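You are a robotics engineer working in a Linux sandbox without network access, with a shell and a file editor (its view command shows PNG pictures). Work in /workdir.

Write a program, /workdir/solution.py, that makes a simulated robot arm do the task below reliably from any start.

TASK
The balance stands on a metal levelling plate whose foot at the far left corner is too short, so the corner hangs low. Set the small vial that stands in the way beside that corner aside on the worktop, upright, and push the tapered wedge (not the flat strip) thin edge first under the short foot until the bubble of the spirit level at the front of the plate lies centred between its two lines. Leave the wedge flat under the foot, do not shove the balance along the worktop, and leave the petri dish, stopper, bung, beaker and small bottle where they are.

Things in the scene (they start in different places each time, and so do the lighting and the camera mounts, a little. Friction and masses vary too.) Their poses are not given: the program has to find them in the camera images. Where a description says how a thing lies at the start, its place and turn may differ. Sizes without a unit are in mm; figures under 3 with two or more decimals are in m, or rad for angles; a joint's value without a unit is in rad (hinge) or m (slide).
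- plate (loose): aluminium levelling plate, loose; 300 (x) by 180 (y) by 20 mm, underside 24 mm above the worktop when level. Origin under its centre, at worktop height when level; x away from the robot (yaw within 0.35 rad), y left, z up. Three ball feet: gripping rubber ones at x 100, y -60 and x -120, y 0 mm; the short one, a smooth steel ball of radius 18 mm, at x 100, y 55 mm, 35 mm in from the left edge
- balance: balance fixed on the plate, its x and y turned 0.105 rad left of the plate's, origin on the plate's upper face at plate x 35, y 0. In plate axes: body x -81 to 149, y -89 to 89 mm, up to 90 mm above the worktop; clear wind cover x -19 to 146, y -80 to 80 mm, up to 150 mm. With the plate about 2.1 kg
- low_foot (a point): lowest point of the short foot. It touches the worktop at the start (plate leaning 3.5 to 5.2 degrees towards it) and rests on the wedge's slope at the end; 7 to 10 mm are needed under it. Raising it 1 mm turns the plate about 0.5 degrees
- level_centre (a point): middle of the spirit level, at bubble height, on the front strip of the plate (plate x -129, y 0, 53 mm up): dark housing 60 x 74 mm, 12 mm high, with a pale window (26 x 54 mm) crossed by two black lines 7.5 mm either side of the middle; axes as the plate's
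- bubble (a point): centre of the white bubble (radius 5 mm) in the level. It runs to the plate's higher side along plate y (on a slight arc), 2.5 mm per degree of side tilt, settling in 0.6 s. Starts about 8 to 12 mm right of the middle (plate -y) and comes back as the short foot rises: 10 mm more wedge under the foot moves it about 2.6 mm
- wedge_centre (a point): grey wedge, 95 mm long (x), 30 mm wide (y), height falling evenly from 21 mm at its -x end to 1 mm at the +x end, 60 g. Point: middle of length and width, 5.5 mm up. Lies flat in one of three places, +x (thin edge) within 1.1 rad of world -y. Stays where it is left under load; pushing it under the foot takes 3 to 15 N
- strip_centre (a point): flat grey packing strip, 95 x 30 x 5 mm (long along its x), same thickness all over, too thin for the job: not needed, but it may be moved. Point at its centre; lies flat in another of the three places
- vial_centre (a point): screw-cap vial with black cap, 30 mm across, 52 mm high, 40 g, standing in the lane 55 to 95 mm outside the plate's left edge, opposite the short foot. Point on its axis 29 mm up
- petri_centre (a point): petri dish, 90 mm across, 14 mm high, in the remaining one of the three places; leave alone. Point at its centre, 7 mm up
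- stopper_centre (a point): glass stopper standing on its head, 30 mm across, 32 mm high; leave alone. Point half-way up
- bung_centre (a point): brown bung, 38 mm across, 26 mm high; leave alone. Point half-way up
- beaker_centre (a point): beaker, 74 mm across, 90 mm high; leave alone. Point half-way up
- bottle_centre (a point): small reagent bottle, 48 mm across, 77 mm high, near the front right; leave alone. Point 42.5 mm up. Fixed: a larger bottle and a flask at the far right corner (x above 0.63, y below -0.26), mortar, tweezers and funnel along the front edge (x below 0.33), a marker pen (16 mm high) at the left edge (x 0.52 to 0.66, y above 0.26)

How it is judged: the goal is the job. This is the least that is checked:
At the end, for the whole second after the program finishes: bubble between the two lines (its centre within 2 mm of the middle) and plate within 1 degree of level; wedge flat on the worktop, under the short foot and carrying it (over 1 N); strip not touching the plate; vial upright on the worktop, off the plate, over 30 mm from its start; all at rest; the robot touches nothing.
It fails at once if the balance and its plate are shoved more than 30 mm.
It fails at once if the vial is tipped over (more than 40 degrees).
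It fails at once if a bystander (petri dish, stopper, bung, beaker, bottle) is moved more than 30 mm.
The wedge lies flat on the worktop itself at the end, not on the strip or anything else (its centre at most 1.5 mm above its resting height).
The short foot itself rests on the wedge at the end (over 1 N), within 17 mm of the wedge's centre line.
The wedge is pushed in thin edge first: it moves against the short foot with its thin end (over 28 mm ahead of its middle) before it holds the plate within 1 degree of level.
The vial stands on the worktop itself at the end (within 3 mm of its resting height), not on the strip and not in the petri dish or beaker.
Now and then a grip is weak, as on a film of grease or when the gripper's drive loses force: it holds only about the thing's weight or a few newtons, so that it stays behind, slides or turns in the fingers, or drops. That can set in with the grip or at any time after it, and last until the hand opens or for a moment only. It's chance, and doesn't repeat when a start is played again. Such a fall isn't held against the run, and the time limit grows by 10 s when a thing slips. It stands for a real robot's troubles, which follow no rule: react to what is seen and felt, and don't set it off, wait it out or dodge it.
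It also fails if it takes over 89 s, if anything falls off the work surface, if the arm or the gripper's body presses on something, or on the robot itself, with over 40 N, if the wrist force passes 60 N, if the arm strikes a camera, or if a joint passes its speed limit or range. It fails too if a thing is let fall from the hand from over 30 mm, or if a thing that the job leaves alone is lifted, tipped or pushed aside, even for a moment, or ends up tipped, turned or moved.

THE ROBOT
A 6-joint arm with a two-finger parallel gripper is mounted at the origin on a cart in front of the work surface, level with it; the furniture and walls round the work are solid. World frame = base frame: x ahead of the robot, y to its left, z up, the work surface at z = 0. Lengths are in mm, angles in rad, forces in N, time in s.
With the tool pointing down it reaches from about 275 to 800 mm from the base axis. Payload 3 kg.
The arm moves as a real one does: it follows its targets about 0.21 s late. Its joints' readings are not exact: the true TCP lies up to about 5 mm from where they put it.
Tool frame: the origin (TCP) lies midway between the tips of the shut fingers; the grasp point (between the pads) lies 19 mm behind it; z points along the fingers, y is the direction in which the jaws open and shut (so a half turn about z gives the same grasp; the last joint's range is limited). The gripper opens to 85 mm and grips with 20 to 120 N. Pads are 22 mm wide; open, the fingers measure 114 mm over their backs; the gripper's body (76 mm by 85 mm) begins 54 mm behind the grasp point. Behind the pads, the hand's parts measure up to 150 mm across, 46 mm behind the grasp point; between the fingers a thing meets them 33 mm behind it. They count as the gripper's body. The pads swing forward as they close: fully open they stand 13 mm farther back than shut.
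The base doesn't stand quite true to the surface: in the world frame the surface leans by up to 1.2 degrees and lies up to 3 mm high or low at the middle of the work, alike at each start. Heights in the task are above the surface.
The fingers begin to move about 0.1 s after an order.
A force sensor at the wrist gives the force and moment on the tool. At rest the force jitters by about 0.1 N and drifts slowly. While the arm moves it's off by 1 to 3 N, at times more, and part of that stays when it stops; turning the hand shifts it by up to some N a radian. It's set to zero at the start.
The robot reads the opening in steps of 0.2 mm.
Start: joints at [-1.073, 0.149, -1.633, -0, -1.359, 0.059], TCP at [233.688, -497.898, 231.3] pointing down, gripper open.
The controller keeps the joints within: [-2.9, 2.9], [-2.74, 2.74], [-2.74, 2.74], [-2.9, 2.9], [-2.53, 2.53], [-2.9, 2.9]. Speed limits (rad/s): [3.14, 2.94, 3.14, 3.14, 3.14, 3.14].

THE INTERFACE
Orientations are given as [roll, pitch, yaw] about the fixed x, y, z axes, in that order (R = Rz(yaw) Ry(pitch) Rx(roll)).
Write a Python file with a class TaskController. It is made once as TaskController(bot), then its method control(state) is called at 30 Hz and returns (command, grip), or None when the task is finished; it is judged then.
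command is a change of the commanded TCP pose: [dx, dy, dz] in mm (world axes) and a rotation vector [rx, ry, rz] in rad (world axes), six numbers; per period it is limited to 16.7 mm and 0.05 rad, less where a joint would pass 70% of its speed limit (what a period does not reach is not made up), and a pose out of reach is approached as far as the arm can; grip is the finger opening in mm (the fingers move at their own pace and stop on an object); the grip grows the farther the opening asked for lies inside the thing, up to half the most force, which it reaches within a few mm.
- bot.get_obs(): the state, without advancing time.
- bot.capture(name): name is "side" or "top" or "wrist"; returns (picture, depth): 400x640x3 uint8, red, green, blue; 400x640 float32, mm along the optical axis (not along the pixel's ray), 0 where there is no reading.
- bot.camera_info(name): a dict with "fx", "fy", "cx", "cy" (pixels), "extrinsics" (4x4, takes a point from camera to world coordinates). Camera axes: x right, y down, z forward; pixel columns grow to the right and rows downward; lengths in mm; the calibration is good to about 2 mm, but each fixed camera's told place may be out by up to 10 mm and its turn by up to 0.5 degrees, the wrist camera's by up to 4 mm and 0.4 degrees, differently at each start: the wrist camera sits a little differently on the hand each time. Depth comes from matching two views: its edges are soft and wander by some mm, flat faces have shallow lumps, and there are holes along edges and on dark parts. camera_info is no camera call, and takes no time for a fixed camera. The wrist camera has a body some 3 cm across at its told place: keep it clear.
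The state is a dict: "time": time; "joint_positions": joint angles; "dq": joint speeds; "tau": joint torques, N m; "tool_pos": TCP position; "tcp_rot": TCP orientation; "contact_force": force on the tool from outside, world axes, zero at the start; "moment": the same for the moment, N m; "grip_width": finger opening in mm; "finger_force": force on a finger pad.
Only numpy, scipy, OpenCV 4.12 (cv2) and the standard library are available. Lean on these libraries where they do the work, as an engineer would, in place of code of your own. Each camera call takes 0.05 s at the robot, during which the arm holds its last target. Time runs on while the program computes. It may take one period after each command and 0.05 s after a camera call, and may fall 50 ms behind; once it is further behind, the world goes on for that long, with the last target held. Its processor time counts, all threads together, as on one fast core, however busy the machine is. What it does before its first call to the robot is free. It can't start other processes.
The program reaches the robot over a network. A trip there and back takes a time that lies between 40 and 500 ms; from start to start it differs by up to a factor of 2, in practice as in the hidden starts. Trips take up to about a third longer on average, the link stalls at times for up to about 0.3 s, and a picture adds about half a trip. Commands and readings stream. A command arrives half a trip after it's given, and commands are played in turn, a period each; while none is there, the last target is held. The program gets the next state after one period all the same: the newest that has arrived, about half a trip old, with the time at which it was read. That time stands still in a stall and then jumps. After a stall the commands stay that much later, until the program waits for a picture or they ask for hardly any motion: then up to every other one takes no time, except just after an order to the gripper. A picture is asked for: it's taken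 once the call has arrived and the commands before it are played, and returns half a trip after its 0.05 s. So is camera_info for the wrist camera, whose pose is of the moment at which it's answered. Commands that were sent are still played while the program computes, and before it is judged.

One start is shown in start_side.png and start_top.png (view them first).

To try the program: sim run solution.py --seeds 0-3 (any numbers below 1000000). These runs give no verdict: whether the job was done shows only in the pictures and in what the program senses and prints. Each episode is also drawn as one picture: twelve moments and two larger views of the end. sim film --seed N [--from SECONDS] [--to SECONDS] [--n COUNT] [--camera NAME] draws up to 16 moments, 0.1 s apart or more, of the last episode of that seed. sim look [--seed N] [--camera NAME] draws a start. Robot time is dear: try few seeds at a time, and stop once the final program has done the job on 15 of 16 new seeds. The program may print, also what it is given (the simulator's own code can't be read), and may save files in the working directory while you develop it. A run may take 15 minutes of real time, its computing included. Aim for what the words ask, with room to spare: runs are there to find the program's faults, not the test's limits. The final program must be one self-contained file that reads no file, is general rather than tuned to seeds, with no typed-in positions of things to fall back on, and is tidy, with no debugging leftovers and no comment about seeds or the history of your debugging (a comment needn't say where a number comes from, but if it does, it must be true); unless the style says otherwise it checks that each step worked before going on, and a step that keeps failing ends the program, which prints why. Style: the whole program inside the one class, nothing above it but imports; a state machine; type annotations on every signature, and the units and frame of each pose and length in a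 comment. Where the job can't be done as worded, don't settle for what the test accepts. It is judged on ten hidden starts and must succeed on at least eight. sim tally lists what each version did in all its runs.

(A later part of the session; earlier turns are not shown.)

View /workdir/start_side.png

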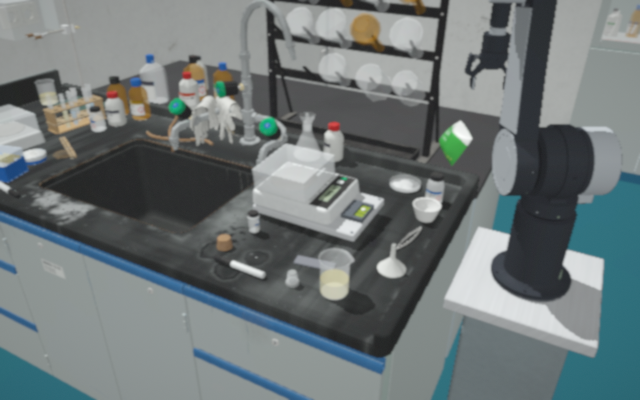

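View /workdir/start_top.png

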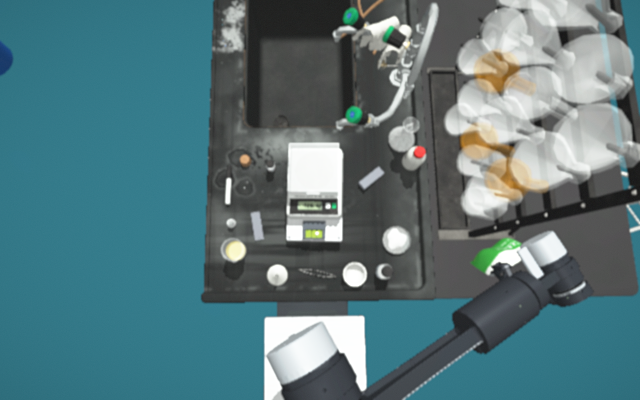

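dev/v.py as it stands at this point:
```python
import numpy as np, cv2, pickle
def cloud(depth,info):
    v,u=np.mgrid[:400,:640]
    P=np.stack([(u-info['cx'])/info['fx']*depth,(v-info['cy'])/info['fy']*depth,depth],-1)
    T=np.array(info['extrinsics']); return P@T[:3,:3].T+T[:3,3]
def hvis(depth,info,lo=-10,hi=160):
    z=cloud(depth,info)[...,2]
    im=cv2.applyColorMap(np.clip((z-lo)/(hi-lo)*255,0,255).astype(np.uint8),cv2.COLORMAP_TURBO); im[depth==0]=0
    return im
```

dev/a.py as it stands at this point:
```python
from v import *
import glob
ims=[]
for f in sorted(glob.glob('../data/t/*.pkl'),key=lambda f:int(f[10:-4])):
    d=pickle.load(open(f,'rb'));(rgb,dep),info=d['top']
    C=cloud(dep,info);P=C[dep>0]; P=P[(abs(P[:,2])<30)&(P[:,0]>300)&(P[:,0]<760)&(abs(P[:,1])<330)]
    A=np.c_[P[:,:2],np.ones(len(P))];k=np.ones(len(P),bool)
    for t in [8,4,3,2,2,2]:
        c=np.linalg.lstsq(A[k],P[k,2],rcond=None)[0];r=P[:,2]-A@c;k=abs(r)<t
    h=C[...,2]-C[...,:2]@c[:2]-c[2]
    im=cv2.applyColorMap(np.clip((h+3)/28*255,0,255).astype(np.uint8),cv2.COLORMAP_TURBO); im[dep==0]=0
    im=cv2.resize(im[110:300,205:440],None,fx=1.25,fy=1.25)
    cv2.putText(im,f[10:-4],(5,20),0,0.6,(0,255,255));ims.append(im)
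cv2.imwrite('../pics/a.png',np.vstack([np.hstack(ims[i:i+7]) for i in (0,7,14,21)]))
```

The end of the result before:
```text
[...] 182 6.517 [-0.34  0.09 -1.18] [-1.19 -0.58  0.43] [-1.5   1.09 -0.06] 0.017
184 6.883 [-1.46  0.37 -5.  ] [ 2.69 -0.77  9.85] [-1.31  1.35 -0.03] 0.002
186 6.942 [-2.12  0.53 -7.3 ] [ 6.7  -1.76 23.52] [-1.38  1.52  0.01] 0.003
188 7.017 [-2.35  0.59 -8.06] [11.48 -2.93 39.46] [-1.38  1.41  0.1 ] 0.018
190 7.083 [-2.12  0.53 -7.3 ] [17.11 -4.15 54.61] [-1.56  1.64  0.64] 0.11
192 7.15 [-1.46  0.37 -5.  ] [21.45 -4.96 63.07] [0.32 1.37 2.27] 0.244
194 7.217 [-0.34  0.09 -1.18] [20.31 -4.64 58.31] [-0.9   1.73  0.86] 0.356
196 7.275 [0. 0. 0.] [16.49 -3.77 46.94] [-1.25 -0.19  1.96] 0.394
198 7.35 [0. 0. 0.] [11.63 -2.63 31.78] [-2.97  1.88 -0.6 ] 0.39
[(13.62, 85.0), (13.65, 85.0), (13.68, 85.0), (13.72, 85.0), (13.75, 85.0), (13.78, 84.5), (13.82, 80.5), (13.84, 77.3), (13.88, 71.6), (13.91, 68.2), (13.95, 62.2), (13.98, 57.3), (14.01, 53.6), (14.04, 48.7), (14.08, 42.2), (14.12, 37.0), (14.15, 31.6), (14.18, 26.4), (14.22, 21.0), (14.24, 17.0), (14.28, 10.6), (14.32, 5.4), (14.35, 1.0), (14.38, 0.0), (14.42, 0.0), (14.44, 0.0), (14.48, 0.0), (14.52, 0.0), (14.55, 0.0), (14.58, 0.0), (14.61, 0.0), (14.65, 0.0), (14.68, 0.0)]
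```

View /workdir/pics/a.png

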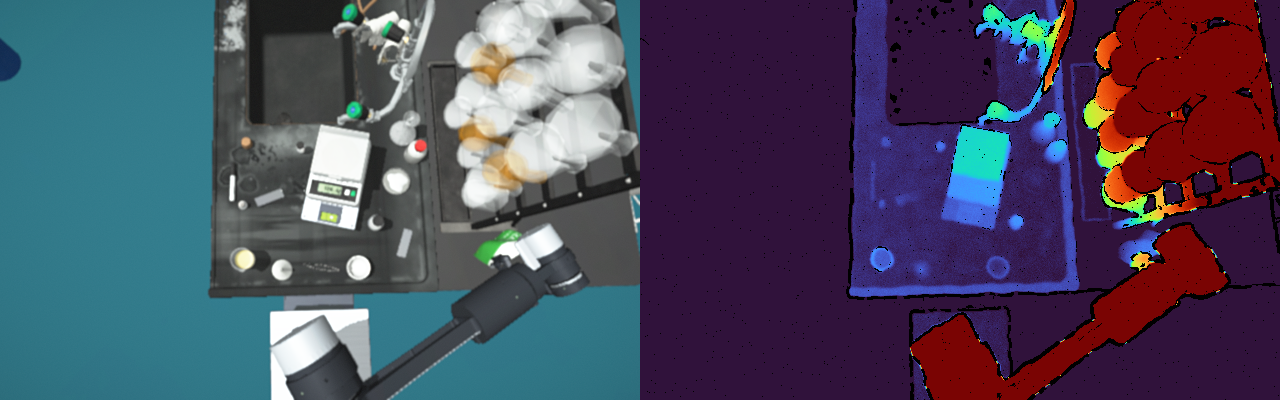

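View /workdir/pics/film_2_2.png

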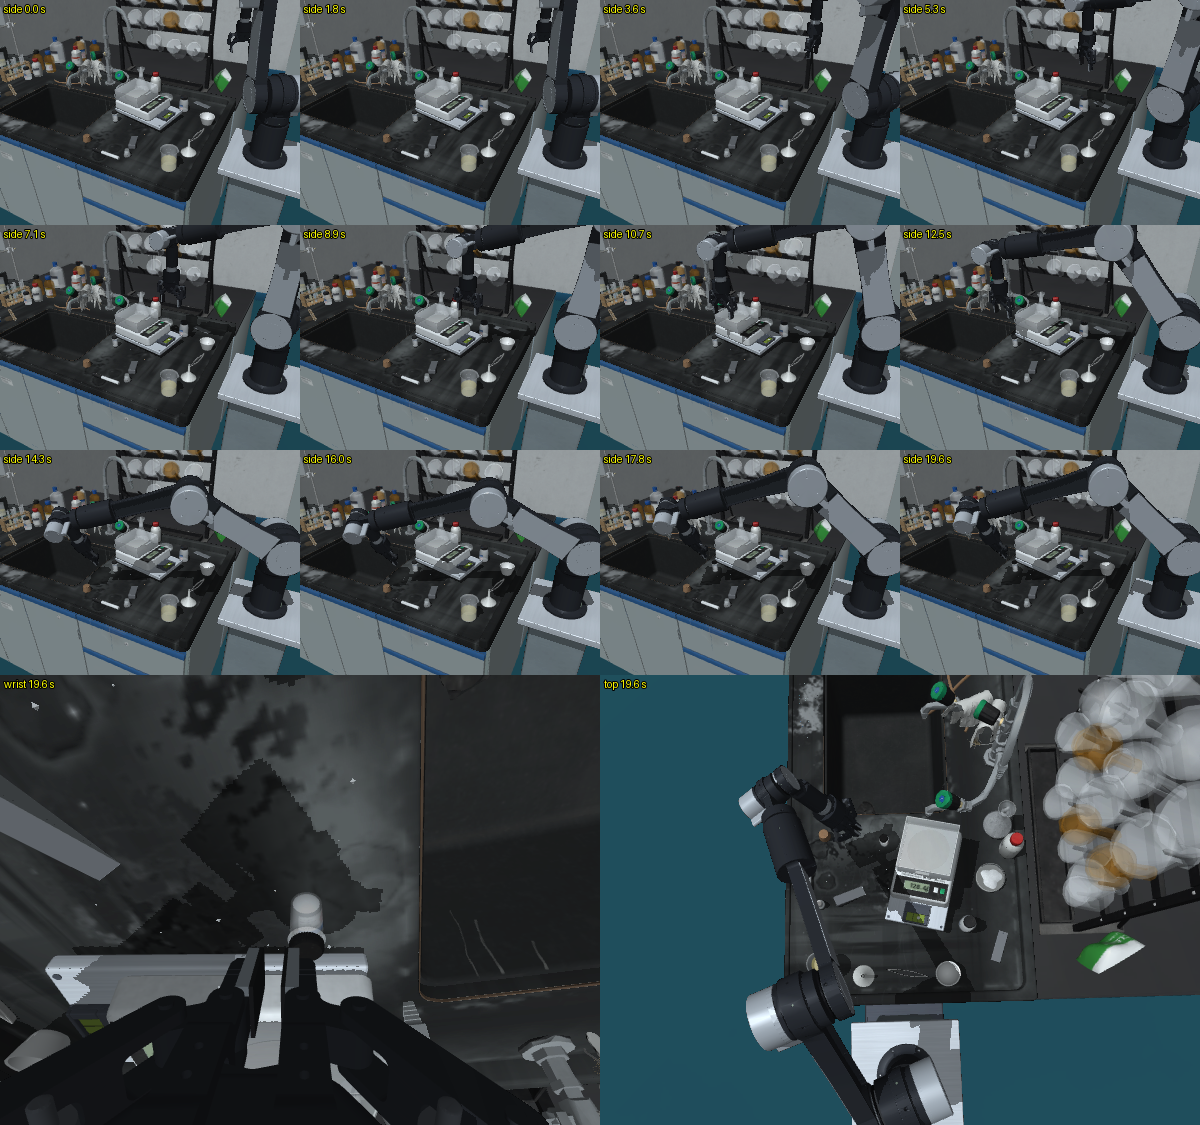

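```bash
cd /workdir/dev; cat >> v.py <<'E'
def scat(P,C,ax,lim,s,step=10):
    im=np.full((int((lim[3]-lim[2])*s),int((lim[1]-lim[0])*s),3),255,np.uint8)
    for g in range(-1000,1000,step):
        col=(255,150,150) if g==0 else (225,225,225)
        cv2.line(im,(int((g-lim[0])*s),0),(int((g-lim[0])*s),2000),col);cv2.line(im,(0,int((lim[3]-g)*s)),(2000,int((lim[3]-g)*s)),col)
    u=((P[:,ax[0]]-lim[0])*s).astype(int);v=((lim[3]-P[:,ax[1]])*s).astype(int);k=(u>=0)&(v>=0)&(u<im.shape[1])&(v<im.shape[0])
    im[v[k],u[k]]=C[k] if np.ndim(C)>1 else C
    return im
E
cat > k.py <<'E'
from v import *
from scipy.spatial.transform import Rotation as Ro
import glob
np.set_printoptions(precision=2,suppress=True)
d=pickle.load(open('../data/p0_0.pkl','rb'))
def cl(dep,info,t):
    g=cv2.dilate(dep,np.ones((3,3)))-cv2.erode(dep,np.ones((3,3))); return cloud(dep,info)[(dep>0)&(g<t)]
A=cl(d['top'][0][1],d['top'][1],30);B=cl(d['side'][0][1],d['side'][1],30)
ims=[]
for x0,x1 in [(380,520),(520,640),(640,780)]:
    a=scat(A[(A[:,0]>x0)&(A[:,0]<x1)],(0,0,255),(1,2),(-700,-100,-50,900),1,100);b=scat(B[(B[:,0]>x0)&(B[:,0]<x1)],(255,0,0),(1,2),(-700,-100,-50,900),1,100)
    ims.append(cv2.erode(np.minimum(a,b),np.ones((2,2))))
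cv2.imwrite('../pics/a.png',np.hstack(ims))
for f in sorted(glob.glob('../data/t/*.pkl'),key=lambda f:int(f[10:-4])):
    d=pickle.load(open(f,'rb'));(rgb,dep),info=d['wrist'];st=d['st']
    R=Ro.from_euler('xyz',st['tcp_rot']).as_matrix();cam=(np.array(info['extrinsics'])[:3,3]-st['tool_pos'])@R
    P=(cloud(dep,info)-st['tool_pos'])@R;w=st['grip_width']
    near=(dep>0)&(P[...,2]>-45)&(P[...,2]<-22)&(abs(P[...,0])<18)
    ys=[];xs=[];zs=[]
    for s in(1,-1):
        y=s*P[...,1]
        k=near&(abs(P[...,0])<5)&(abs(y-w/2)<7)
        face=np.percentile(y[k],30);ys.append(s*face)
        k=near&(y>face+2)&(y<face+5);xx=np.median(P[k][:,0]);xs.append(xx)
        # silhouette
        with np.errstate(all='ignore'): Q=cam+(P-cam)*((xx-cam[0])/(P[...,0]-cam[0]))[...,None]
        k=(dep>0)&(P[...,2]<40)&(s*Q[...,1]>face+1)&(s*Q[...,1]<face+5)&(Q[...,2]>-30)&(Q[...,2]<10)
        k2=k&(abs(P[...,0]-xx)<2.5)
        zs+= [np.percentile(Q[k][:,2],99),np.percentile(P[k2][:,2],98)]
    body=(dep>0)&(abs(P[...,1]-np.mean(ys))<15)&(P[...,2]<-70)&(P[...,0]-np.mean(xs)+11<12)
    print(f[10:-4],round(w,1),round(ys[0]-ys[1],1),round(np.mean(ys),1),np.array(xs),np.array(zs),body.sum(),np.percentile(P[body][:,2],[25,50,75]))
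E
python3 k.py
```

View /workdir/pics/a.png

```text
3 85.5 85.4 -0.2 [10.67 10.75] [-20.15 -20.5  -20.26 -17.04] 6058 [-89.52 -85.79 -81.81]
4 85.5 85.3 -0.5 [11.41 11.08] [-15.49 -14.73 -15.8  -15.96] 6365 [-88.09 -83.1  -78.33]
5 85.5 85.2 0.4 [13.08 13.37] [-16.93 -18.12 -16.43 -13.03] 6792 [-89.66 -84.54 -79.72]
6 85.5 85.3 0.7 [10.4  10.27] [-21.57 -20.89 -22.02 -21.54] 5815 [-89.7  -86.34 -82.56]
7 85.5 84.8 -1.6 [10.87 10.34] [-21.45 -20.29 -19.44 -19.24] 5981 [-89.14 -85.23 -81.19]
8 85.5 84.7 -1.9 [9.77 9.98] [-20.32 -17.91 -19.71 -19.89] 5948 [-88.87 -85.05 -81.14]
9 85.5 85.2 1.1 [10.66 10.51] [-20.13 -20.66 -19.77 -19.7 ] 6342 [-89.16 -85.5  -81.51]
10 85.5 85.0 -2.9 [8.34 8.24] [-16.45 -17.02 -17.21 -15.03] 5799 [-87.02 -82.92 -78.75]
11 85.5 85.1 0.5 [7.37 7.43] [-18.55 -18.07 -16.64 -15.15] 5580 [-86.65 -82.87 -78.9 ]
12 85.5 85.0 -0.6 [12.05 12.29] [-20.98 -19.49 -21.42 -20.68] 6491 [-90.79 -87.11 -83.04]
13 85.5 85.1 1.5 [10.43 10.53] [-20.65 -20.92 -20.8  -20.86] 6222 [-89.35 -85.86 -81.98]
14 85.5 85.1 0.6 [8.85 8.78] [-19.5  -20.19 -19.3  -20.43] 5774 [-88.24 -84.68 -80.8 ]
15 85.5 85.1 -4.1 [11.23 11.38] [-21.29 -20.39 -21.53 -21.47] 5911 [-90.16 -86.41 -82.43]
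17 85.5 85.1 -1.2 [12.99 13.21] [-21.91 -21.04 -21.31 -21.85] 6699 [-91.21 -87.29 -83.16]
18 85.5 85.2 0.0 [8.16 8.55] [-21.05 -19.99 -21.74 -20.39] 5396 [-88.43 -85.38 -81.94]
19 85.5 84.7 -2.5 [9.56 9.8 ] [-19.89 -20.1  -18.46 -19.24] 6123 [-88.44 -84.64 -80.62]
21 85.5 85.0 -0.5 [12.02 11.68] [-19.9  -19.55 -20.13 -19.7 ] 6575 [-89.87 -85.79 -81.6 ]
26 85.5 85.1 -1.2 [7.49 7.82] [-19.78 -18.16 -19.36 -19.72] 5205 [-87.71 -84.45 -80.83]
28 85.5 85.2 -2.3 [12.09 12.02] [-17.11 -17.86 -16.73 -17.06] 6707 [-88.95 -84.24 -79.71]
37 85.5 85.4 -1.5 [9.2 9.4] [-16.15 -16.48 -16.49 -16.5 ] 6193 [-87.04 -82.8  -78.34]
38 85.5 84.9 0.3 [8.55 8.82] [-19.88 -19.76 -19.38 -19.09] 5594 [-88.33 -84.93 -81.05]
41 85.5 85.3 -0.7 [12.73 12.75] [-21.37 -21.36 -21.37 -20.97] 6324 [-91.07 -87.14 -83.  ]
48 85.5 85.2 -2.9 [13.79 13.78] [-17.37 -16.15 -17.4  -17.84] 7057 [-90.07 -85.15 -80.16]
52 85.5 85.0 -0.8 [7.76 7.89] [-15.3  -15.6  -15.51 -15.26] 5674 [-86.13 -81.93 -77.65]
55 85.5 84.9 -1.4 [13.21 12.76] [-21.37 -19.57 -21.35 -21.3 ] 6462 [-91.16 -87.21 -83.04]
56 85.5 85.0 0.7 [12.75 13.08] [-17.28 -16.65 -16.86 -16.89] 6878 [-89.57 -84.67 -80.01]
57 85.5 84.9 -0.7 [12.49 12.86] [-21.87 -21.6  -21.6  -21.96] 6504 [-91.02 -87.16 -83.11]
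61 85.5 84.9 -2.4 [8.73 8.86] [-18.26 -18.36 -17.45 -17.33] 5788 [-87.62 -83.65 -79.62]
```

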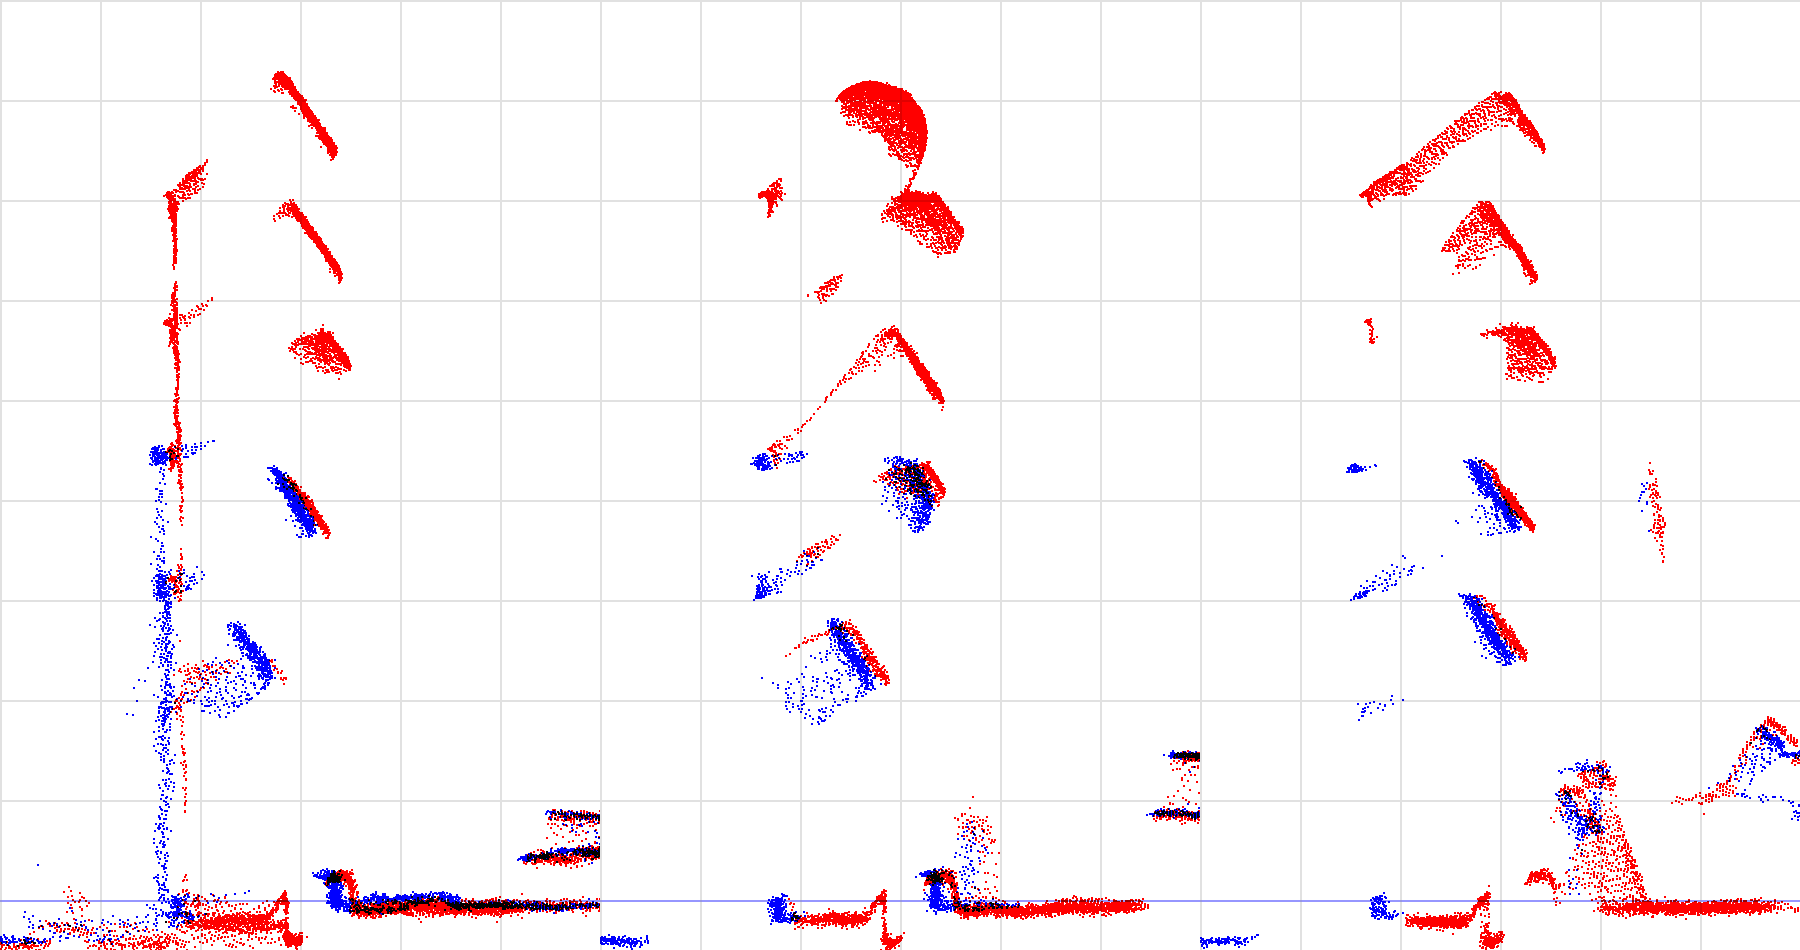

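```bash
cd /workdir/dev; cat > k.py <<'E'
from v import *
from scipy.spatial.transform import Rotation as Ro
from scipy import ndimage as ni
import glob
np.set_printoptions(precision=2,suppress=True)
ims=[];out=[]
for f in sorted(glob.glob('../data/t/*.pkl'),key=lambda f:int(f[10:-4])):
    d=pickle.load(open(f,'rb'));(rgb,dep),info=d['wrist'];st=d['st']
    R=Ro.from_euler('xyz',st['tcp_rot']).as_matrix();T=np.array(info['extrinsics'])
    P=(cloud(dep,info)-st['tool_pos'])@R;w=st['grip_width']
    near=(dep>0)&(P[...,2]>-45)&(P[...,2]<-25)&(abs(P[...,0])<18)
    ys=[];xs=[]
    for s in(1,-1):
        y=s*P[...,1]
        k=near&(abs(P[...,0])<5)&(abs(y-w/2)<7)
        face=np.percentile(y[k],30);ys.append(s*face)
        k=near&(y>face+2)&(y<face+5);xs.append(np.median(P[k][:,0]))
    z=np.arange(-30,-5,.1);res=[]
    for i,s in enumerate((1,-1)):
        Z,Y=np.meshgrid(z,ys[i]+s*np.arange(2,5,.5));W=np.stack([0*Z+xs[i],Y,Z],-1)@R.T+st['tool_pos'];C=(W-T[:3,3])@T[:3,:3]
        u=C[...,0]/C[...,2]*info['fx']+info['cx'];v=C[...,1]/C[...,2]*info['fy']+info['cy']
        pr=ni.map_coordinates(rgb[...,0].astype(float),[v,u],order=1).mean(0)
        a,b=np.median(pr[:50]),np.median(pr[-20:]);res.append((z[np.argmax((pr-(a+b)/2)*np.sign(b-a)>0)],a-b))
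    Q=P-[np.mean(xs)-11,np.mean(ys),0]
    k=(dep>0)&(dep<160)&(abs(Q[...,1])<12)&(abs(Q[...,0]-4)<4)
    print(f[10:-4],np.array(res).ravel(),k.sum(),np.median(Q[k][:,2]).round(2),(np.median(Q[k][:,2])-res[0][0]).round(2))
    if len(ims)<3:
        k=(dep>0)&(dep<160)&(abs(Q[...,1])<12);ims.append(np.vstack([scat(Q[k],(0,0,0),(0,2),(-30,30,-110,-50),8),cv2.resize(rgb[235:325,360:450,::-1],(480,480),interpolation=cv2.INTER_NEAREST)]))
cv2.imwrite('../pics/a.png',np.hstack(ims))
E
python3 k.py
```

View /workdir/pics/a.png

```text
3 [-19.7   68.46 -19.8   22.67] 51 -70.32 -50.62
4 [-15.2   56.79 -15.7   17.16] 40 -66.74 -51.54
5 [-16.6   58.97 -14.6   32.81] 40 -65.22 -48.62
6 [-21.    57.2  -21.7   23.89] 50 -71.93 -50.93
7 [-20.2   46.    -9.8   35.47] 52 -70.61 -50.41
8 [-20.    70.29 -17.9   25.17] 57 -69.74 -49.74
9 [-19.7   48.62 -20.3   17.52] 46 -68.82 -49.12
10 [-16.5   92.82 -16.6   74.99] 44 -66.67 -50.17
11 [-17.1   68.85 -17.3   23.47] 35 -68.93 -51.83
12 [-21.6   73.01 -15.2   65.24] 48 -71.52 -49.92
13 [-20.1   70.59 -19.5   48.2 ] 48 -70.33 -50.23
14 [-19.1   64.59 -19.    22.06] 55 -70.43 -51.33
15 [-21.    70.14 -22.    41.15] 53 -72.12 -51.12
17 [-21.4   70.56 -21.    31.24] 59 -71.71 -50.31
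18 [-21.1   61.81  -9.8   70.68] 48 -71.89 -50.79
19 [-18.7   72.   -17.    58.29] 42 -68.79 -50.09
21 [-20.1   90.93 -19.5   43.59] 55 -68.12 -48.02
26 [-19.4   65.38 -19.6   62.48] 49 -71.01 -51.61
28 [-16.5   87.35 -16.5   43.49] 48 -67.46 -50.96
37 [-15.7   50.07 -16.4    5.76] 59 -66.26 -50.56
38 [-19.7   38.64 -19.    -6.81] 40 -70.16 -50.46
41 [-21.4   65.85 -20.9   24.2 ] 53 -69.86 -48.46
48 [-16.7   73.92 -17.    34.48] 50 -66.77 -50.07
52 [-15.3   95.37 -15.7   48.13] 24 -66.48 -51.18
55 [-22.    64.34 -21.7   16.78] 60 -72.46 -50.46
56 [-16.7  111.18 -16.9   75.4 ] 32 -68.73 -52.03
57 [-20.6   62.8  -13.9   60.23] 61 -71.37 -50.77
61 [-17.8   49.99 -18.     7.29] 54 -66.87 -49.07
```

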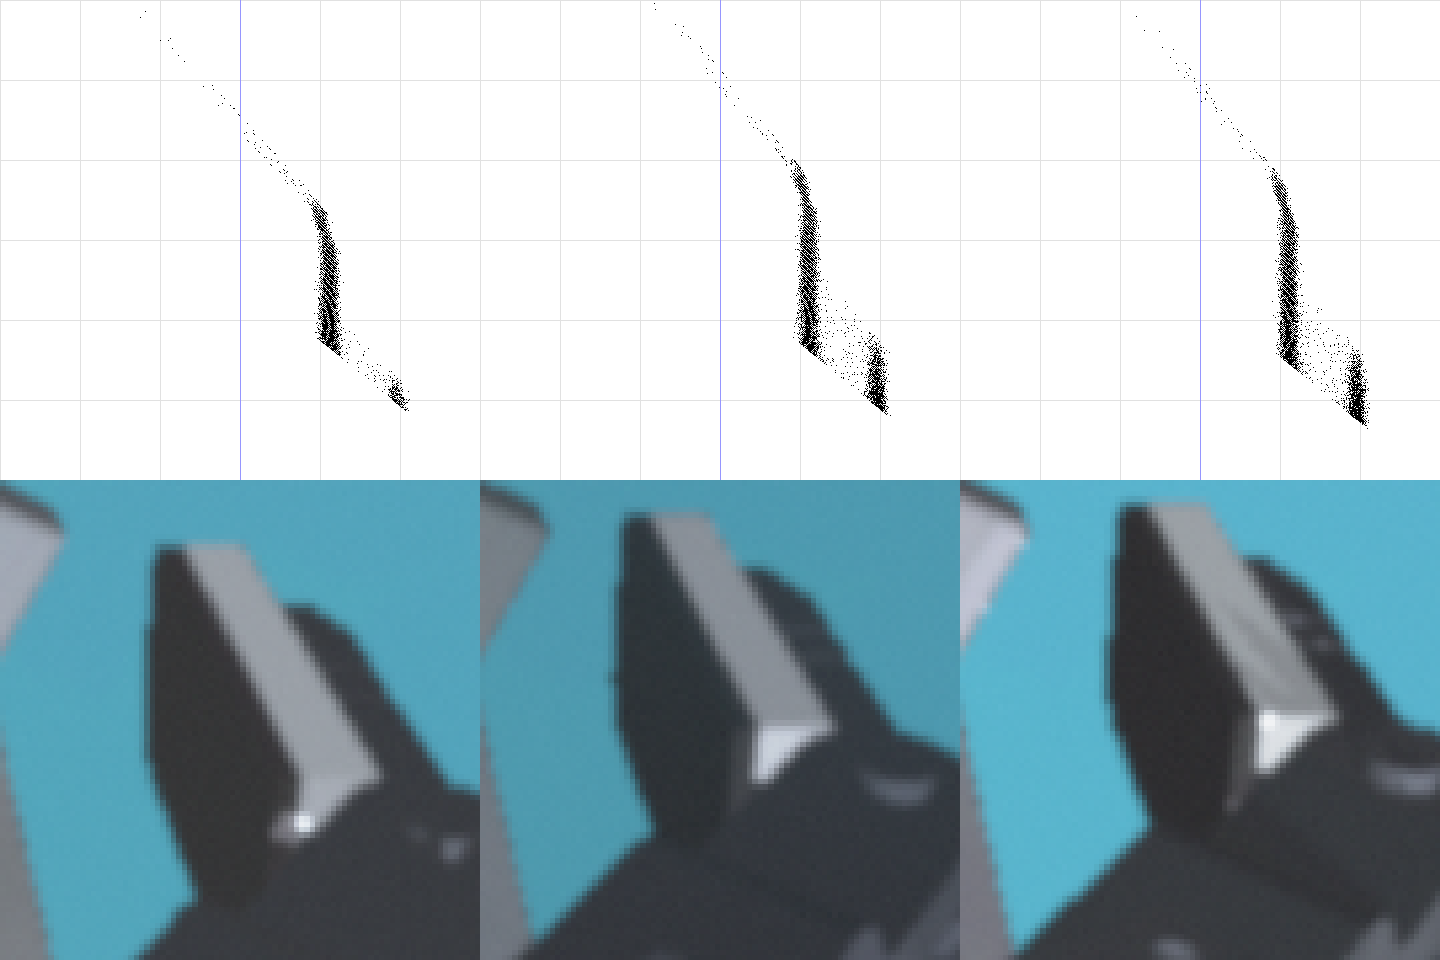

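```bash
cd /workdir; cat > solution.py <<'E'
import itertools
from typing import Any, Callable, Generator, Iterable, NamedTuple, Optional

import cv2
import numpy as np
from scipy import ndimage, optimize, sparse, special
from scipy.sparse.csgraph import dijkstra
from scipy.spatial.transform import Rotation


class TaskController:
    """Levels the balance: sets the vial aside, lays the wedge in the lane and pushes it under the short foot.

    Units: mm, rad, N and s throughout.
    Frames:
      world  the robot's base frame.
      bench  the world frame, tipped and raised so that the worktop is z = 0. The default below.
      plate  as in the task: x away from the robot, y left, origin under the plate's centre.
      wedge  origin under its middle, x towards the thin edge, z up.
      tool   origin at the TCP, z along the fingers, y across the jaws, the wrist camera on the +x side.
    A "pose" is [x, y, z, yaw, tilt, roll] of the TCP in the bench frame: tilt = roll = 0 points straight
    down, and a positive tilt leans the hand over to its camera side.
    A "place" is [x, y, heading] of a thing lying on the worktop, in the bench frame.

    Each state is a generator that yields once per control period and returns the name of the next state.
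    """

    Steps = Generator[None, None, Any]

    class Setback(Exception):
        """A step did not work; the message says how."""

    class View(NamedTuple):
        """One picture with its depth."""
        colour: np.ndarray      # red, green, blue per pixel
        points: np.ndarray      # per pixel, mm, bench frame
        valid: np.ndarray       # per pixel: has a depth and is not the hand
        smooth: np.ndarray      # per pixel: valid and not on a depth edge
        lens: np.ndarray        # 3x3 camera matrix, pixels
        origin: np.ndarray      # camera centre, mm, bench frame
        axes: np.ndarray        # 3x3, camera frame to bench frame

    class Grasp(NamedTuple):
        """A way to hold the wedge by its two sides."""
        cost: float             # mm of clearance that it is worth giving up to avoid this grasp
        along: float            # x of the TCP, mm, wedge frame
        height: float           # z of the TCP, mm, wedge frame
        yaw: float              # of the hand, rad, wedge frame
        tilt: float             # rad
        roll: float             # rad
        firm: bool              # good for carrying, not only for dragging

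    RATE = 30.0                                         # control periods per s
    TIME_LIMIT = 89.0                                   # s

    # Plate and balance: mm, plate frame.
    BALANCE = np.array([[[-150, -90, 24], [150, 90, 44]],       # plate (low corner, high corner)
                        [[-146, -37, 44], [-81, 37, 56]],       # spirit level
                        [[-81, -89, 44], [149, 89, 90]],        # body
                        [[-19, -80, 90], [146, 80, 150]]], float)   # wind cover
    RUBBER_FEET = np.array([[100.0, -60.0, 0.0], [-120.0, 0.0, 0.0]])
    SHORT_FOOT = np.array([100.0, 55.0, 0.0])
    FOOT_RADIUS = 18.0
    LEVEL = np.array([-129.0, 0.0, 53.0])
    LANE_VIEW = np.array([30.0, 200.0, 0.0])            # the camera stands over this point to see the lane
    START_LEAN = np.radians(4.35)                       # rad, middle of the range given
    BUBBLE_PER_LIFT = 1.245                             # mm of bubble travel per mm under the short foot
    BUBBLE_GOAL = 0.6                                   # mm off the middle that counts as centred
    BUBBLE_FAIR = 1.3                                   # mm, no pulling back or last-second push within this

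    # Wedge (mm, wedge frame) and vial (mm).
    WEDGE_HALF = np.array([47.5, 15.0])                 # half length, half width
    WEDGE_MID_HEIGHT = 11.0
    WEDGE_SLOPE = 20.0 / 95.0
    WEDGE_MASS_X = -14.4
    VIAL_RADIUS = 15.0
    VIAL_HEIGHT = 52.0

    # Hand: mm, tool frame.
    PAD_HALF_WIDTH = 11.0
    PAD_CORNER_Z = -19.0                                # where the camera sees the fully open pads end
    CAMERA = np.array([72.0, 12.0, -143.5])             # nominal place of the wrist camera
    OPEN, OPEN_VIAL, PINCH, PUSH_OPENING = 46.0, 52.0, 20.0, 10.0   # finger openings
    HELD = (25.5, 35.0)                                 # openings that mean a 30 mm thing is in the hand
    LEAN_AWAY = 0.3                                     # rad of tilt that keeps the hand off the balance

    # Arm: link lengths in mm, found by fitting its reported TCP to its reported joint angles.
    SHOULDER_Z, SHOULDER_Y, UPPER_ARM, FOREARM, WRIST_Y, WRIST_TO_TCP = 283.0, 18.1, 376.8, 504.3, -50.4, 318.6
    LAST_JOINT_LIMIT = 2.78                             # rad, with a margin

    # Motion.
    TRAVEL_Z = 190.0                                    # mm, TCP height for travel and pictures
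    FAST, BRISK, SLOW = 380.0, 160.0, 60.0              # mm/s
    TURN_SPEED = 1.3                                    # rad/s
    BUMP_FORCE, TOUCH_FORCE = 25.0, 5.0                 # N

    # Map of the worktop: mm, bench frame.
    MAP_LOW = np.array([200.0, -480.0])
    MAP_SHAPE = (140, 180)
    CELL = 5.0
    MAP_LAYERS = 110
    LOW_THING = 23.0                                    # only the wrist camera resolves things lower than this
    OVERHANG_Z = 200.0                                  # what is seen above this does not reach down to the bench
    AMPLE = 14.0                                        # clearance beyond which more does not count

    def __init__(self, bot: Any) -> None:
        self.bot = bot
        self.state: dict = {}
        self.bench = (Rotation.identity(), np.zeros(3))     # bench frame in the world: rotation, origin (mm)
        self.lane_bench = self.bench                        # the same, as measured at the lane
        self.sent = (Rotation.identity(), np.zeros(3))      # TCP last commanded: rotation, position (mm, world)
        self.pose = np.zeros(6)                             # pose wanted now
        self.opening = 85.0                                 # finger opening wanted now, mm
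        self.holding = False
        self.mount = (np.eye(3), self.CAMERA)               # wrist camera in the tool frame: axes, centre (mm)
        self.wrist_lens = np.eye(3)

        self.plate = np.zeros(3)                            # place of the plate
        self.lean = self.START_LEAN                         # rad about the line through the rubber feet
        self.plate_frame = (np.eye(3), np.zeros(3))         # plate frame in the bench frame: axes, origin (mm)
        self.bubble = 0.0                                   # mm off the middle, along plate y
        self.foot_gap = 0.0                                 # mm needed under the short foot in all
        self.top_points = np.zeros((0, 3))                  # mm, bench frame as the top camera has it
        self.top_plate = np.zeros(3)                        # place of the plate as the top camera has it
        self.vial = np.zeros(2)                             # x, y in mm
        self.vial_start: Optional[np.ndarray] = None        # x, y in mm
        self.wedge = np.zeros(3)                            # place of the wedge
        self.wedge_hints: list[np.ndarray] = []             # x, y in mm where it may be, likeliest first
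        self.pushed_to: Optional[np.ndarray] = None         # pose at which the pushing fingers meet the wedge

        self.cells = self.MAP_LOW + (np.moveaxis(np.indices(self.MAP_SHAPE), 0, -1) + 0.5) * self.CELL
        self.heights = np.zeros(self.MAP_SHAPE)             # mm, of all things but the balance
        self.seen = np.zeros(self.MAP_SHAPE, bool)          # by the wrist camera
        self.bare = np.zeros(self.MAP_SHAPE, bool)          # seen to be empty worktop
        self.overhang = np.zeros((self.MAP_LAYERS, *self.MAP_SHAPE), bool)
        self.gaps = np.zeros(self.overhang.shape, np.float32)   # mm sideways to the nearest thing, per height

        self.hands = {w: self._hand_points(w) for w in (self.OPEN, self.OPEN_VIAL, self.PUSH_OPENING, 30.0)}
        self.grasps = self._list_grasps()

        # state: (its steps, how often it may be entered, the state that follows a setback)
        self.states: dict[str, tuple[Callable[[], TaskController.Steps], int, str]] = {
            "survey": (self._survey, 3, "survey"),
            "measure_plate": (self._measure_plate, 3, "measure_plate"),
            "move_vial": (self._move_vial, 4, "check_vial"),
            "check_vial": (self._check_vial, 6, "check_vial"),
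            "find_wedge": (self._find_wedge, 9, "find_wedge"),
            "fetch_wedge": (self._fetch_wedge, 6, "find_wedge"),
            "push_wedge": (self._push_wedge, 5, "check_level"),
            "pull_wedge": (self._pull_wedge, 2, "check_level"),
            "check_level": (self._check_level, 8, "check_level"),
        }
        self.steps = self._run()

    # ------------------------------------------------------------------ state machine

    def control(self, state: dict) -> Optional[tuple[np.ndarray, float]]:
        """Advances the state machine by one period and commands the pose that it wants."""
        self.state = state
        try:
            next(self.steps)
        except StopIteration:
            return None
        turn = self.bench[0] * self._rotation(self.pose)
        position = self.bench[0].apply(self.pose[:3]) + self.bench[1]
        command = np.r_[position - self.sent[1], (turn * self.sent[0].inv()).as_rotvec()]
        self.sent = (turn, position)
        return command, self.opening

    def _run(self) -> Steps:
        """Goes from state to state. A state that is entered too often, or one setback thrice, ends the run."""
        self._restart_from_reading()
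        name, entries, setbacks = "survey", [], []
        while name != "done":
            steps, allowed, after_setback = self.states[name]
            entries.append(name)
            if entries.count(name) > allowed:
                print(f"giving up: {name} has not worked in {allowed} tries")
                return
            try:
                name = yield from steps()
            except self.Setback as setback:
                print(f"{self.state['time']:.1f} s, {name}: {setback}")
                setbacks.append(str(setback))
                yield from self._withdraw()
                if setbacks.count(str(setback)) >= 3:
                    print(f"giving up: {setback}")
                    return
                name = after_setback
        print(f"done at {self.state['time']:.1f} s: the bubble is {self.bubble:+.2f} mm off the middle")

    def _survey(self) -> Steps:
        """Calibrates the wrist camera, and finds the plate and the wedge roughly with the top camera."""
        yield
        self._calibrate_wrist_camera()
        info = self.bot.camera_info("top")
        frame = np.asarray(info["extrinsics"])
        view = self._make_view(*self.bot.capture("top"), self._lens(info), frame[:3, 3], frame[:3, :3], 30.0)
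        points = view.points[view.smooth]
        across_arm = np.cross([0, 0, 1], self.pose[:3]) / np.hypot(*self.pose[:2])
        points = points[self._in_map(points) & ((points[:, 2] < 100) | (np.abs(points @ across_arm) > 170))]
        turn, origin = self._fit_worktop(points, np.array([520.0, 0.0]), 300.0)
        self.top_points = turn.inv().apply(points - origin)
        self._locate_cover(self.top_points)
        self.top_plate = self.plate.copy()
        self.wedge_hints = [place[:2] for place in self._match_wedge(self.top_points, 1)]
        return "measure_plate"

    def _measure_plate(self) -> Steps:
        """Reads the level, measures the plate with the wrist camera and maps what stands around it."""
        self.opening = self.OPEN_VIAL
        front = yield from self._look(self._from_plate(self.LEVEL), self._lane_yaw())
        centre, self.bubble = self._read_level(front)
        self.foot_gap = -self.bubble / self.BUBBLE_PER_LIFT
        self._update_lean()
        self._set_plate(self.plate + np.r_[(centre - self._from_plate(self.LEVEL))[:2], 0])
        lane = yield from self._look_at_lane()
        self._fit_left_edge(lane)

        shift = np.r_[(self.plate - self.top_plate)[:2], 0]
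        self._map_top_view(self.top_points + shift)
        self._map_wrist_view(front)
        self._map_wrist_view(lane)
        self.wedge_hints = [hint + shift[:2] for hint in self.wedge_hints]
        self.vial = self._locate_vial(lane, self._from_plate(self.SHORT_FOOT + [0, 110, 0])[:2])
        self.vial_start = self.vial.copy()
        return "move_vial"

    def _move_vial(self) -> Steps:
        """Carries the vial aside just above the worktop, so that it stays standing if it slips."""
        self._clear_map(np.linalg.norm(self.cells - self.vial, axis=-1) < 36)
        pick, put = self._plan_vial()
        yield from self._grip(pick, self.OPEN_VIAL)
        yield from self._move([self._raised(pick, 6)], self.SLOW)
        self.vial = self.vial + (put - pick)[:2]
        yield from self._move([self._raised(put, 6)], 90.0)
        yield from self._set_down(put)
        yield from self._withdraw()
        return "check_vial"

    def _check_vial(self) -> Steps:
        """Checks that the vial stands upright and out of the way."""
        view = yield from self._look_at_lane()
        self.vial = self._locate_vial(view, self.vial)
        self._map_wrist_view(view)
        aside = self._off_lane(self.vial) > 66 and np.linalg.norm(self.vial - self.vial_start) > 40
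        return "find_wedge" if aside else "move_vial"

    def _find_wedge(self) -> Steps:
        """Measures the wedge from above: where it is thought to be, else beside and in front of the plate."""
        self.opening = self.OPEN
        self.pushed_to = None
        around = [self._from_plate(np.array([x, y, 0.0]))[:2] for x, y in ((40, -125), (40, 135), (-130, 0))]
        for spot in self.wedge_hints[:2] + around:
            if self._to_plate(np.r_[spot, 0])[1] > 0:
                view = yield from self._look(spot + 25 * self._direction(self._lane_yaw()), self._lane_yaw())
            else:
                view = yield from self._look(spot + 15 * self._direction(self.plate[2]), self.plate[2])
            self._map_wrist_view(view)
            place = self._locate_wedge(view)
            if place is not None:
                self.wedge, self.wedge_hints = place, [place[:2]]
                self._clear_map(np.all(np.abs(self._to_place(place, self.cells)) < self.WEDGE_HALF + 9, axis=-1))
                return "push_wedge" if self._wedge_aims_at_foot() else "fetch_wedge"
        raise self.Setback("no wedge is to be seen lying flat on the worktop")

    def _fetch_wedge(self) -> Steps:
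        """Lays the wedge in the lane or, if no grasp suits both ends of the trip, drags it clear first."""
        trip = self._plan_trip()
        if trip is None:
            poses, end = self._plan_drag()
            yield from self._grip(poses[0], self.OPEN)
            self.wedge_hints.insert(0, end[:2])
            yield from self._move([self._raised(poses[0], 1.5)], self.SLOW)
            yield from self._move([self._raised(pose, 1.5) for pose in poses[1:]], self.SLOW)
            yield from self._set_down(poses[-1])
        else:
            grasp, (pick, lift, entry, put), end = trip
            route = self._plan_route(lift, entry, self._loaded_hand(grasp))
            yield from self._grip(pick, self.OPEN)
            self.wedge_hints.insert(0, end[:2])
            if lift is not pick:
                yield from self._move([self._raised(pick, 1.5), self._raised(lift, 1.5)], self.SLOW)
            yield from self._move([route[0]], self.BRISK)
            self._use_bench(self.lane_bench)
            yield from self._move(route, self.BRISK)
            yield from self._move([self._raised(entry, 8)], 100.0)
            yield from self._set_down(entry)
            if entry is not put:
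                above = self.pose[2] - entry[2] + 1.0
                yield from self._move([self._raised(entry, above), self._raised(put, above)], self.SLOW)
                yield from self._settle()
        yield from self._withdraw()
        return "find_wedge"

    def _push_wedge(self) -> Steps:
        """Pushes on the wedge's thick end with the fingertips, as far as the bubble asks."""
        if self.pushed_to is None:
            self.lane_bench = self.bench
            meet = self._push_pose(self.wedge)
            # The foot ends on the slope this far from the thick end; the first push stops 1.5 mm short.
            ball_rise = self.FOOT_RADIUS * (np.hypot(1, self.WEDGE_SLOPE) - 1)
            seat = self.WEDGE_HALF[0] + (self.WEDGE_MID_HEIGHT + ball_rise - self.foot_gap) / self.WEDGE_SLOPE
            travel = np.linalg.norm(self._foot() - self._thick_end(self.wedge)) - seat - 1.5
        else:
            self._use_bench(self.lane_bench)
            meet, travel = self.pushed_to, self._travel_to_level()
        self.opening = self.PUSH_OPENING
        yield from self._approach(self._pushed(meet, -7), vertical=True)
        try:
            yield from self._move([self._pushed(meet, max(travel - 10, 0))], 35.0)
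            yield from self._move([self._pushed(meet, travel)], 15.0)
            yield from self._settle(0.8)
        finally:
            self.pushed_to = self._pushed(meet, (meet - self._reading())[:2] @ self._direction(meet[3]))
        yield from self._move([self._pushed(self.pushed_to, -5)], self.SLOW)
        yield from self._withdraw()
        return "check_level"

    def _pull_wedge(self) -> Steps:
        """Draws a wedge that went in too far back by its thick end."""
        self._use_bench(self.lane_bench)
        travel = self._travel_to_level()
        hold = self._unwind(self._pushed(self.pushed_to, 12) + [0, 0, 1.0, 0, 0.15, 0])
        yield from self._grip(hold, self.OPEN)
        yield from self._move([self._pushed(hold, travel)], 15.0)
        yield from self._settle(0.8)
        self.pushed_to = self._pushed(self.pushed_to, travel)
        yield from self._withdraw()
        return "check_level"

    def _check_level(self) -> Steps:
        """Reads the bubble and decides what the wedge still needs."""
        view = yield from self._look(self._from_plate(self.LEVEL), self._lane_yaw(), fit_worktop=False)
        _, self.bubble = self._read_level(view)
        self._update_lean()
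        time_for_more = self.state["time"] < self.TIME_LIMIT - 12
        if (-self.BUBBLE_GOAL if time_for_more else -self.BUBBLE_FAIR) <= self.bubble <= self.BUBBLE_FAIR:
            return "done"
        if self.pushed_to is None or self.bubble < -4.0:
            return "find_wedge"
        return "push_wedge" if self.bubble < 0 else "pull_wedge"

    # ------------------------------------------------------------------ motion

    def _reading(self) -> np.ndarray:
        """The pose that the robot reports."""
        return self._bench_pose(Rotation.from_euler("xyz", self.state["tcp_rot"]), self.state["tool_pos"])

    def _bench_pose(self, turn: Rotation, position: np.ndarray) -> np.ndarray:
        """Pose of a TCP given in the world frame (mm), with its yaw in the same turn as the wanted pose."""
        roll, tilt, yaw = (self.bench[0].inv() * turn).as_euler("xyz")
        yaw = self.pose[3] + self._wrap(yaw - self.pose[3])
        return np.r_[self.bench[0].inv().apply(position - self.bench[1]), yaw, tilt, self._wrap(roll - np.pi)]

    def _restart_from_reading(self) -> None:
        """Takes the reported TCP as the commanded one."""
        self.sent = (Rotation.from_euler("xyz", self.state["tcp_rot"]), np.array(self.state["tool_pos"], float))
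        self.pose = self._reading()

    def _use_bench(self, bench: tuple[Rotation, np.ndarray]) -> None:
        """Switches to another measurement of the bench frame without moving the arm."""
        self.bench = bench
        self.pose = self._bench_pose(*self.sent)

    def _move(self, poses: Iterable[np.ndarray], speed: float, guarded: bool = True) -> Steps:
        """Runs through the poses at a speed in mm/s, watching for a bump and for the loss of what is held."""
        path = np.array([self.pose, *poses])
        legs = np.diff(path, axis=0)
        durations = np.maximum(np.linalg.norm(legs[:, :3], axis=1) / speed,
                               np.linalg.norm(legs[:, 3:], axis=1) / self.TURN_SPEED)
        times = np.r_[0, np.cumsum(durations + 1e-6)] * self.RATE
        blend = 5 if speed > self.SLOW else 2               # periods each side over which corners are rounded
        ticks = np.arange(1 - blend, np.ceil(times[-1]) + blend + 1)
        samples = np.column_stack([np.interp(ticks, times, column) for column in path.T])
        resting_force = np.array(self.state["contact_force"])
        for self.pose in ndimage.uniform_filter1d(samples, 2 * blend + 1, axis=0, mode="nearest"):
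            yield
            if guarded and np.linalg.norm(self.state["contact_force"] - resting_force) > self.BUMP_FORCE:
                yield from self._move([self._reading()], self.BRISK, guarded=False)
                raise self.Setback("the hand met an obstacle")
            if guarded:
                self._check_hold()

    def _settle(self, tolerance: float = 2.5) -> Steps:
        """Waits until the arm is at rest within a tolerance (mm) of the wanted pose, or has stopped short."""
        for waited in range(int(2.0 * self.RATE)):
            error = np.linalg.norm((self._reading() - self.pose)[:3])
            if np.abs(self.state["dq"]).max() < 0.03 and error < (tolerance if waited < self.RATE else 4.0):
                return
            yield
        if error > 4.0:
            self._restart_from_reading()
            raise self.Setback("the arm did not reach its target")

    def _lower(self, height: float) -> Steps:
        """Feels its way down to a TCP height in mm, and returns whether it touched something on the way.

        The command never leads the reported height by much, which bounds the force whatever the delay."""
        resting_force = self.state["contact_force"][2]
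        for _ in range(int(5.0 * self.RATE)):
            reached = self._reading()[2]
            if self.state["contact_force"][2] - resting_force > self.TOUCH_FORCE:
                self.pose = self._raised(self.pose, reached + 0.2 - self.pose[2])
                return True
            if reached < height + 0.5:
                break
            wanted = max(height, min(self.pose[2], max(self.pose[2] - 0.6, reached - 3.0)))
            self.pose = self._raised(self.pose, wanted - self.pose[2])
            yield
        return False

    def _approach(self, pose: np.ndarray, vertical: bool = False) -> Steps:
        """Comes down from travel height to a pose, along the fingers or vertically at the last."""
        hover, near = self._approach_poses(pose)
        if vertical:
            near = self._raised(pose, 40)
        yield from self._move([hover, near], self.FAST)
        yield from self._move([pose], 100.0)
        yield from self._settle()

    def _grip(self, pose: np.ndarray, opening: float) -> Steps:
        """Takes hold of a 30 mm wide thing at a pose, coming with the fingers open this far (mm)."""
        self.opening = opening
        yield from self._approach(self._raised(pose, 3))
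        if (yield from self._lower(pose[2])):
            if self.pose[2] > pose[2] + 4:
                raise self.Setback("the fingers came down on something")
            self.pose = self._raised(self.pose, 2)
        self.opening = self.PINCH
        for _ in range(int(1.5 * self.RATE)):
            yield
            width = self.state["grip_width"]
            if width < self.HELD[0] or (width < self.HELD[1] and self.state["finger_force"] > 15):
                break
        if not self.HELD[0] < self.state["grip_width"] < self.HELD[1]:
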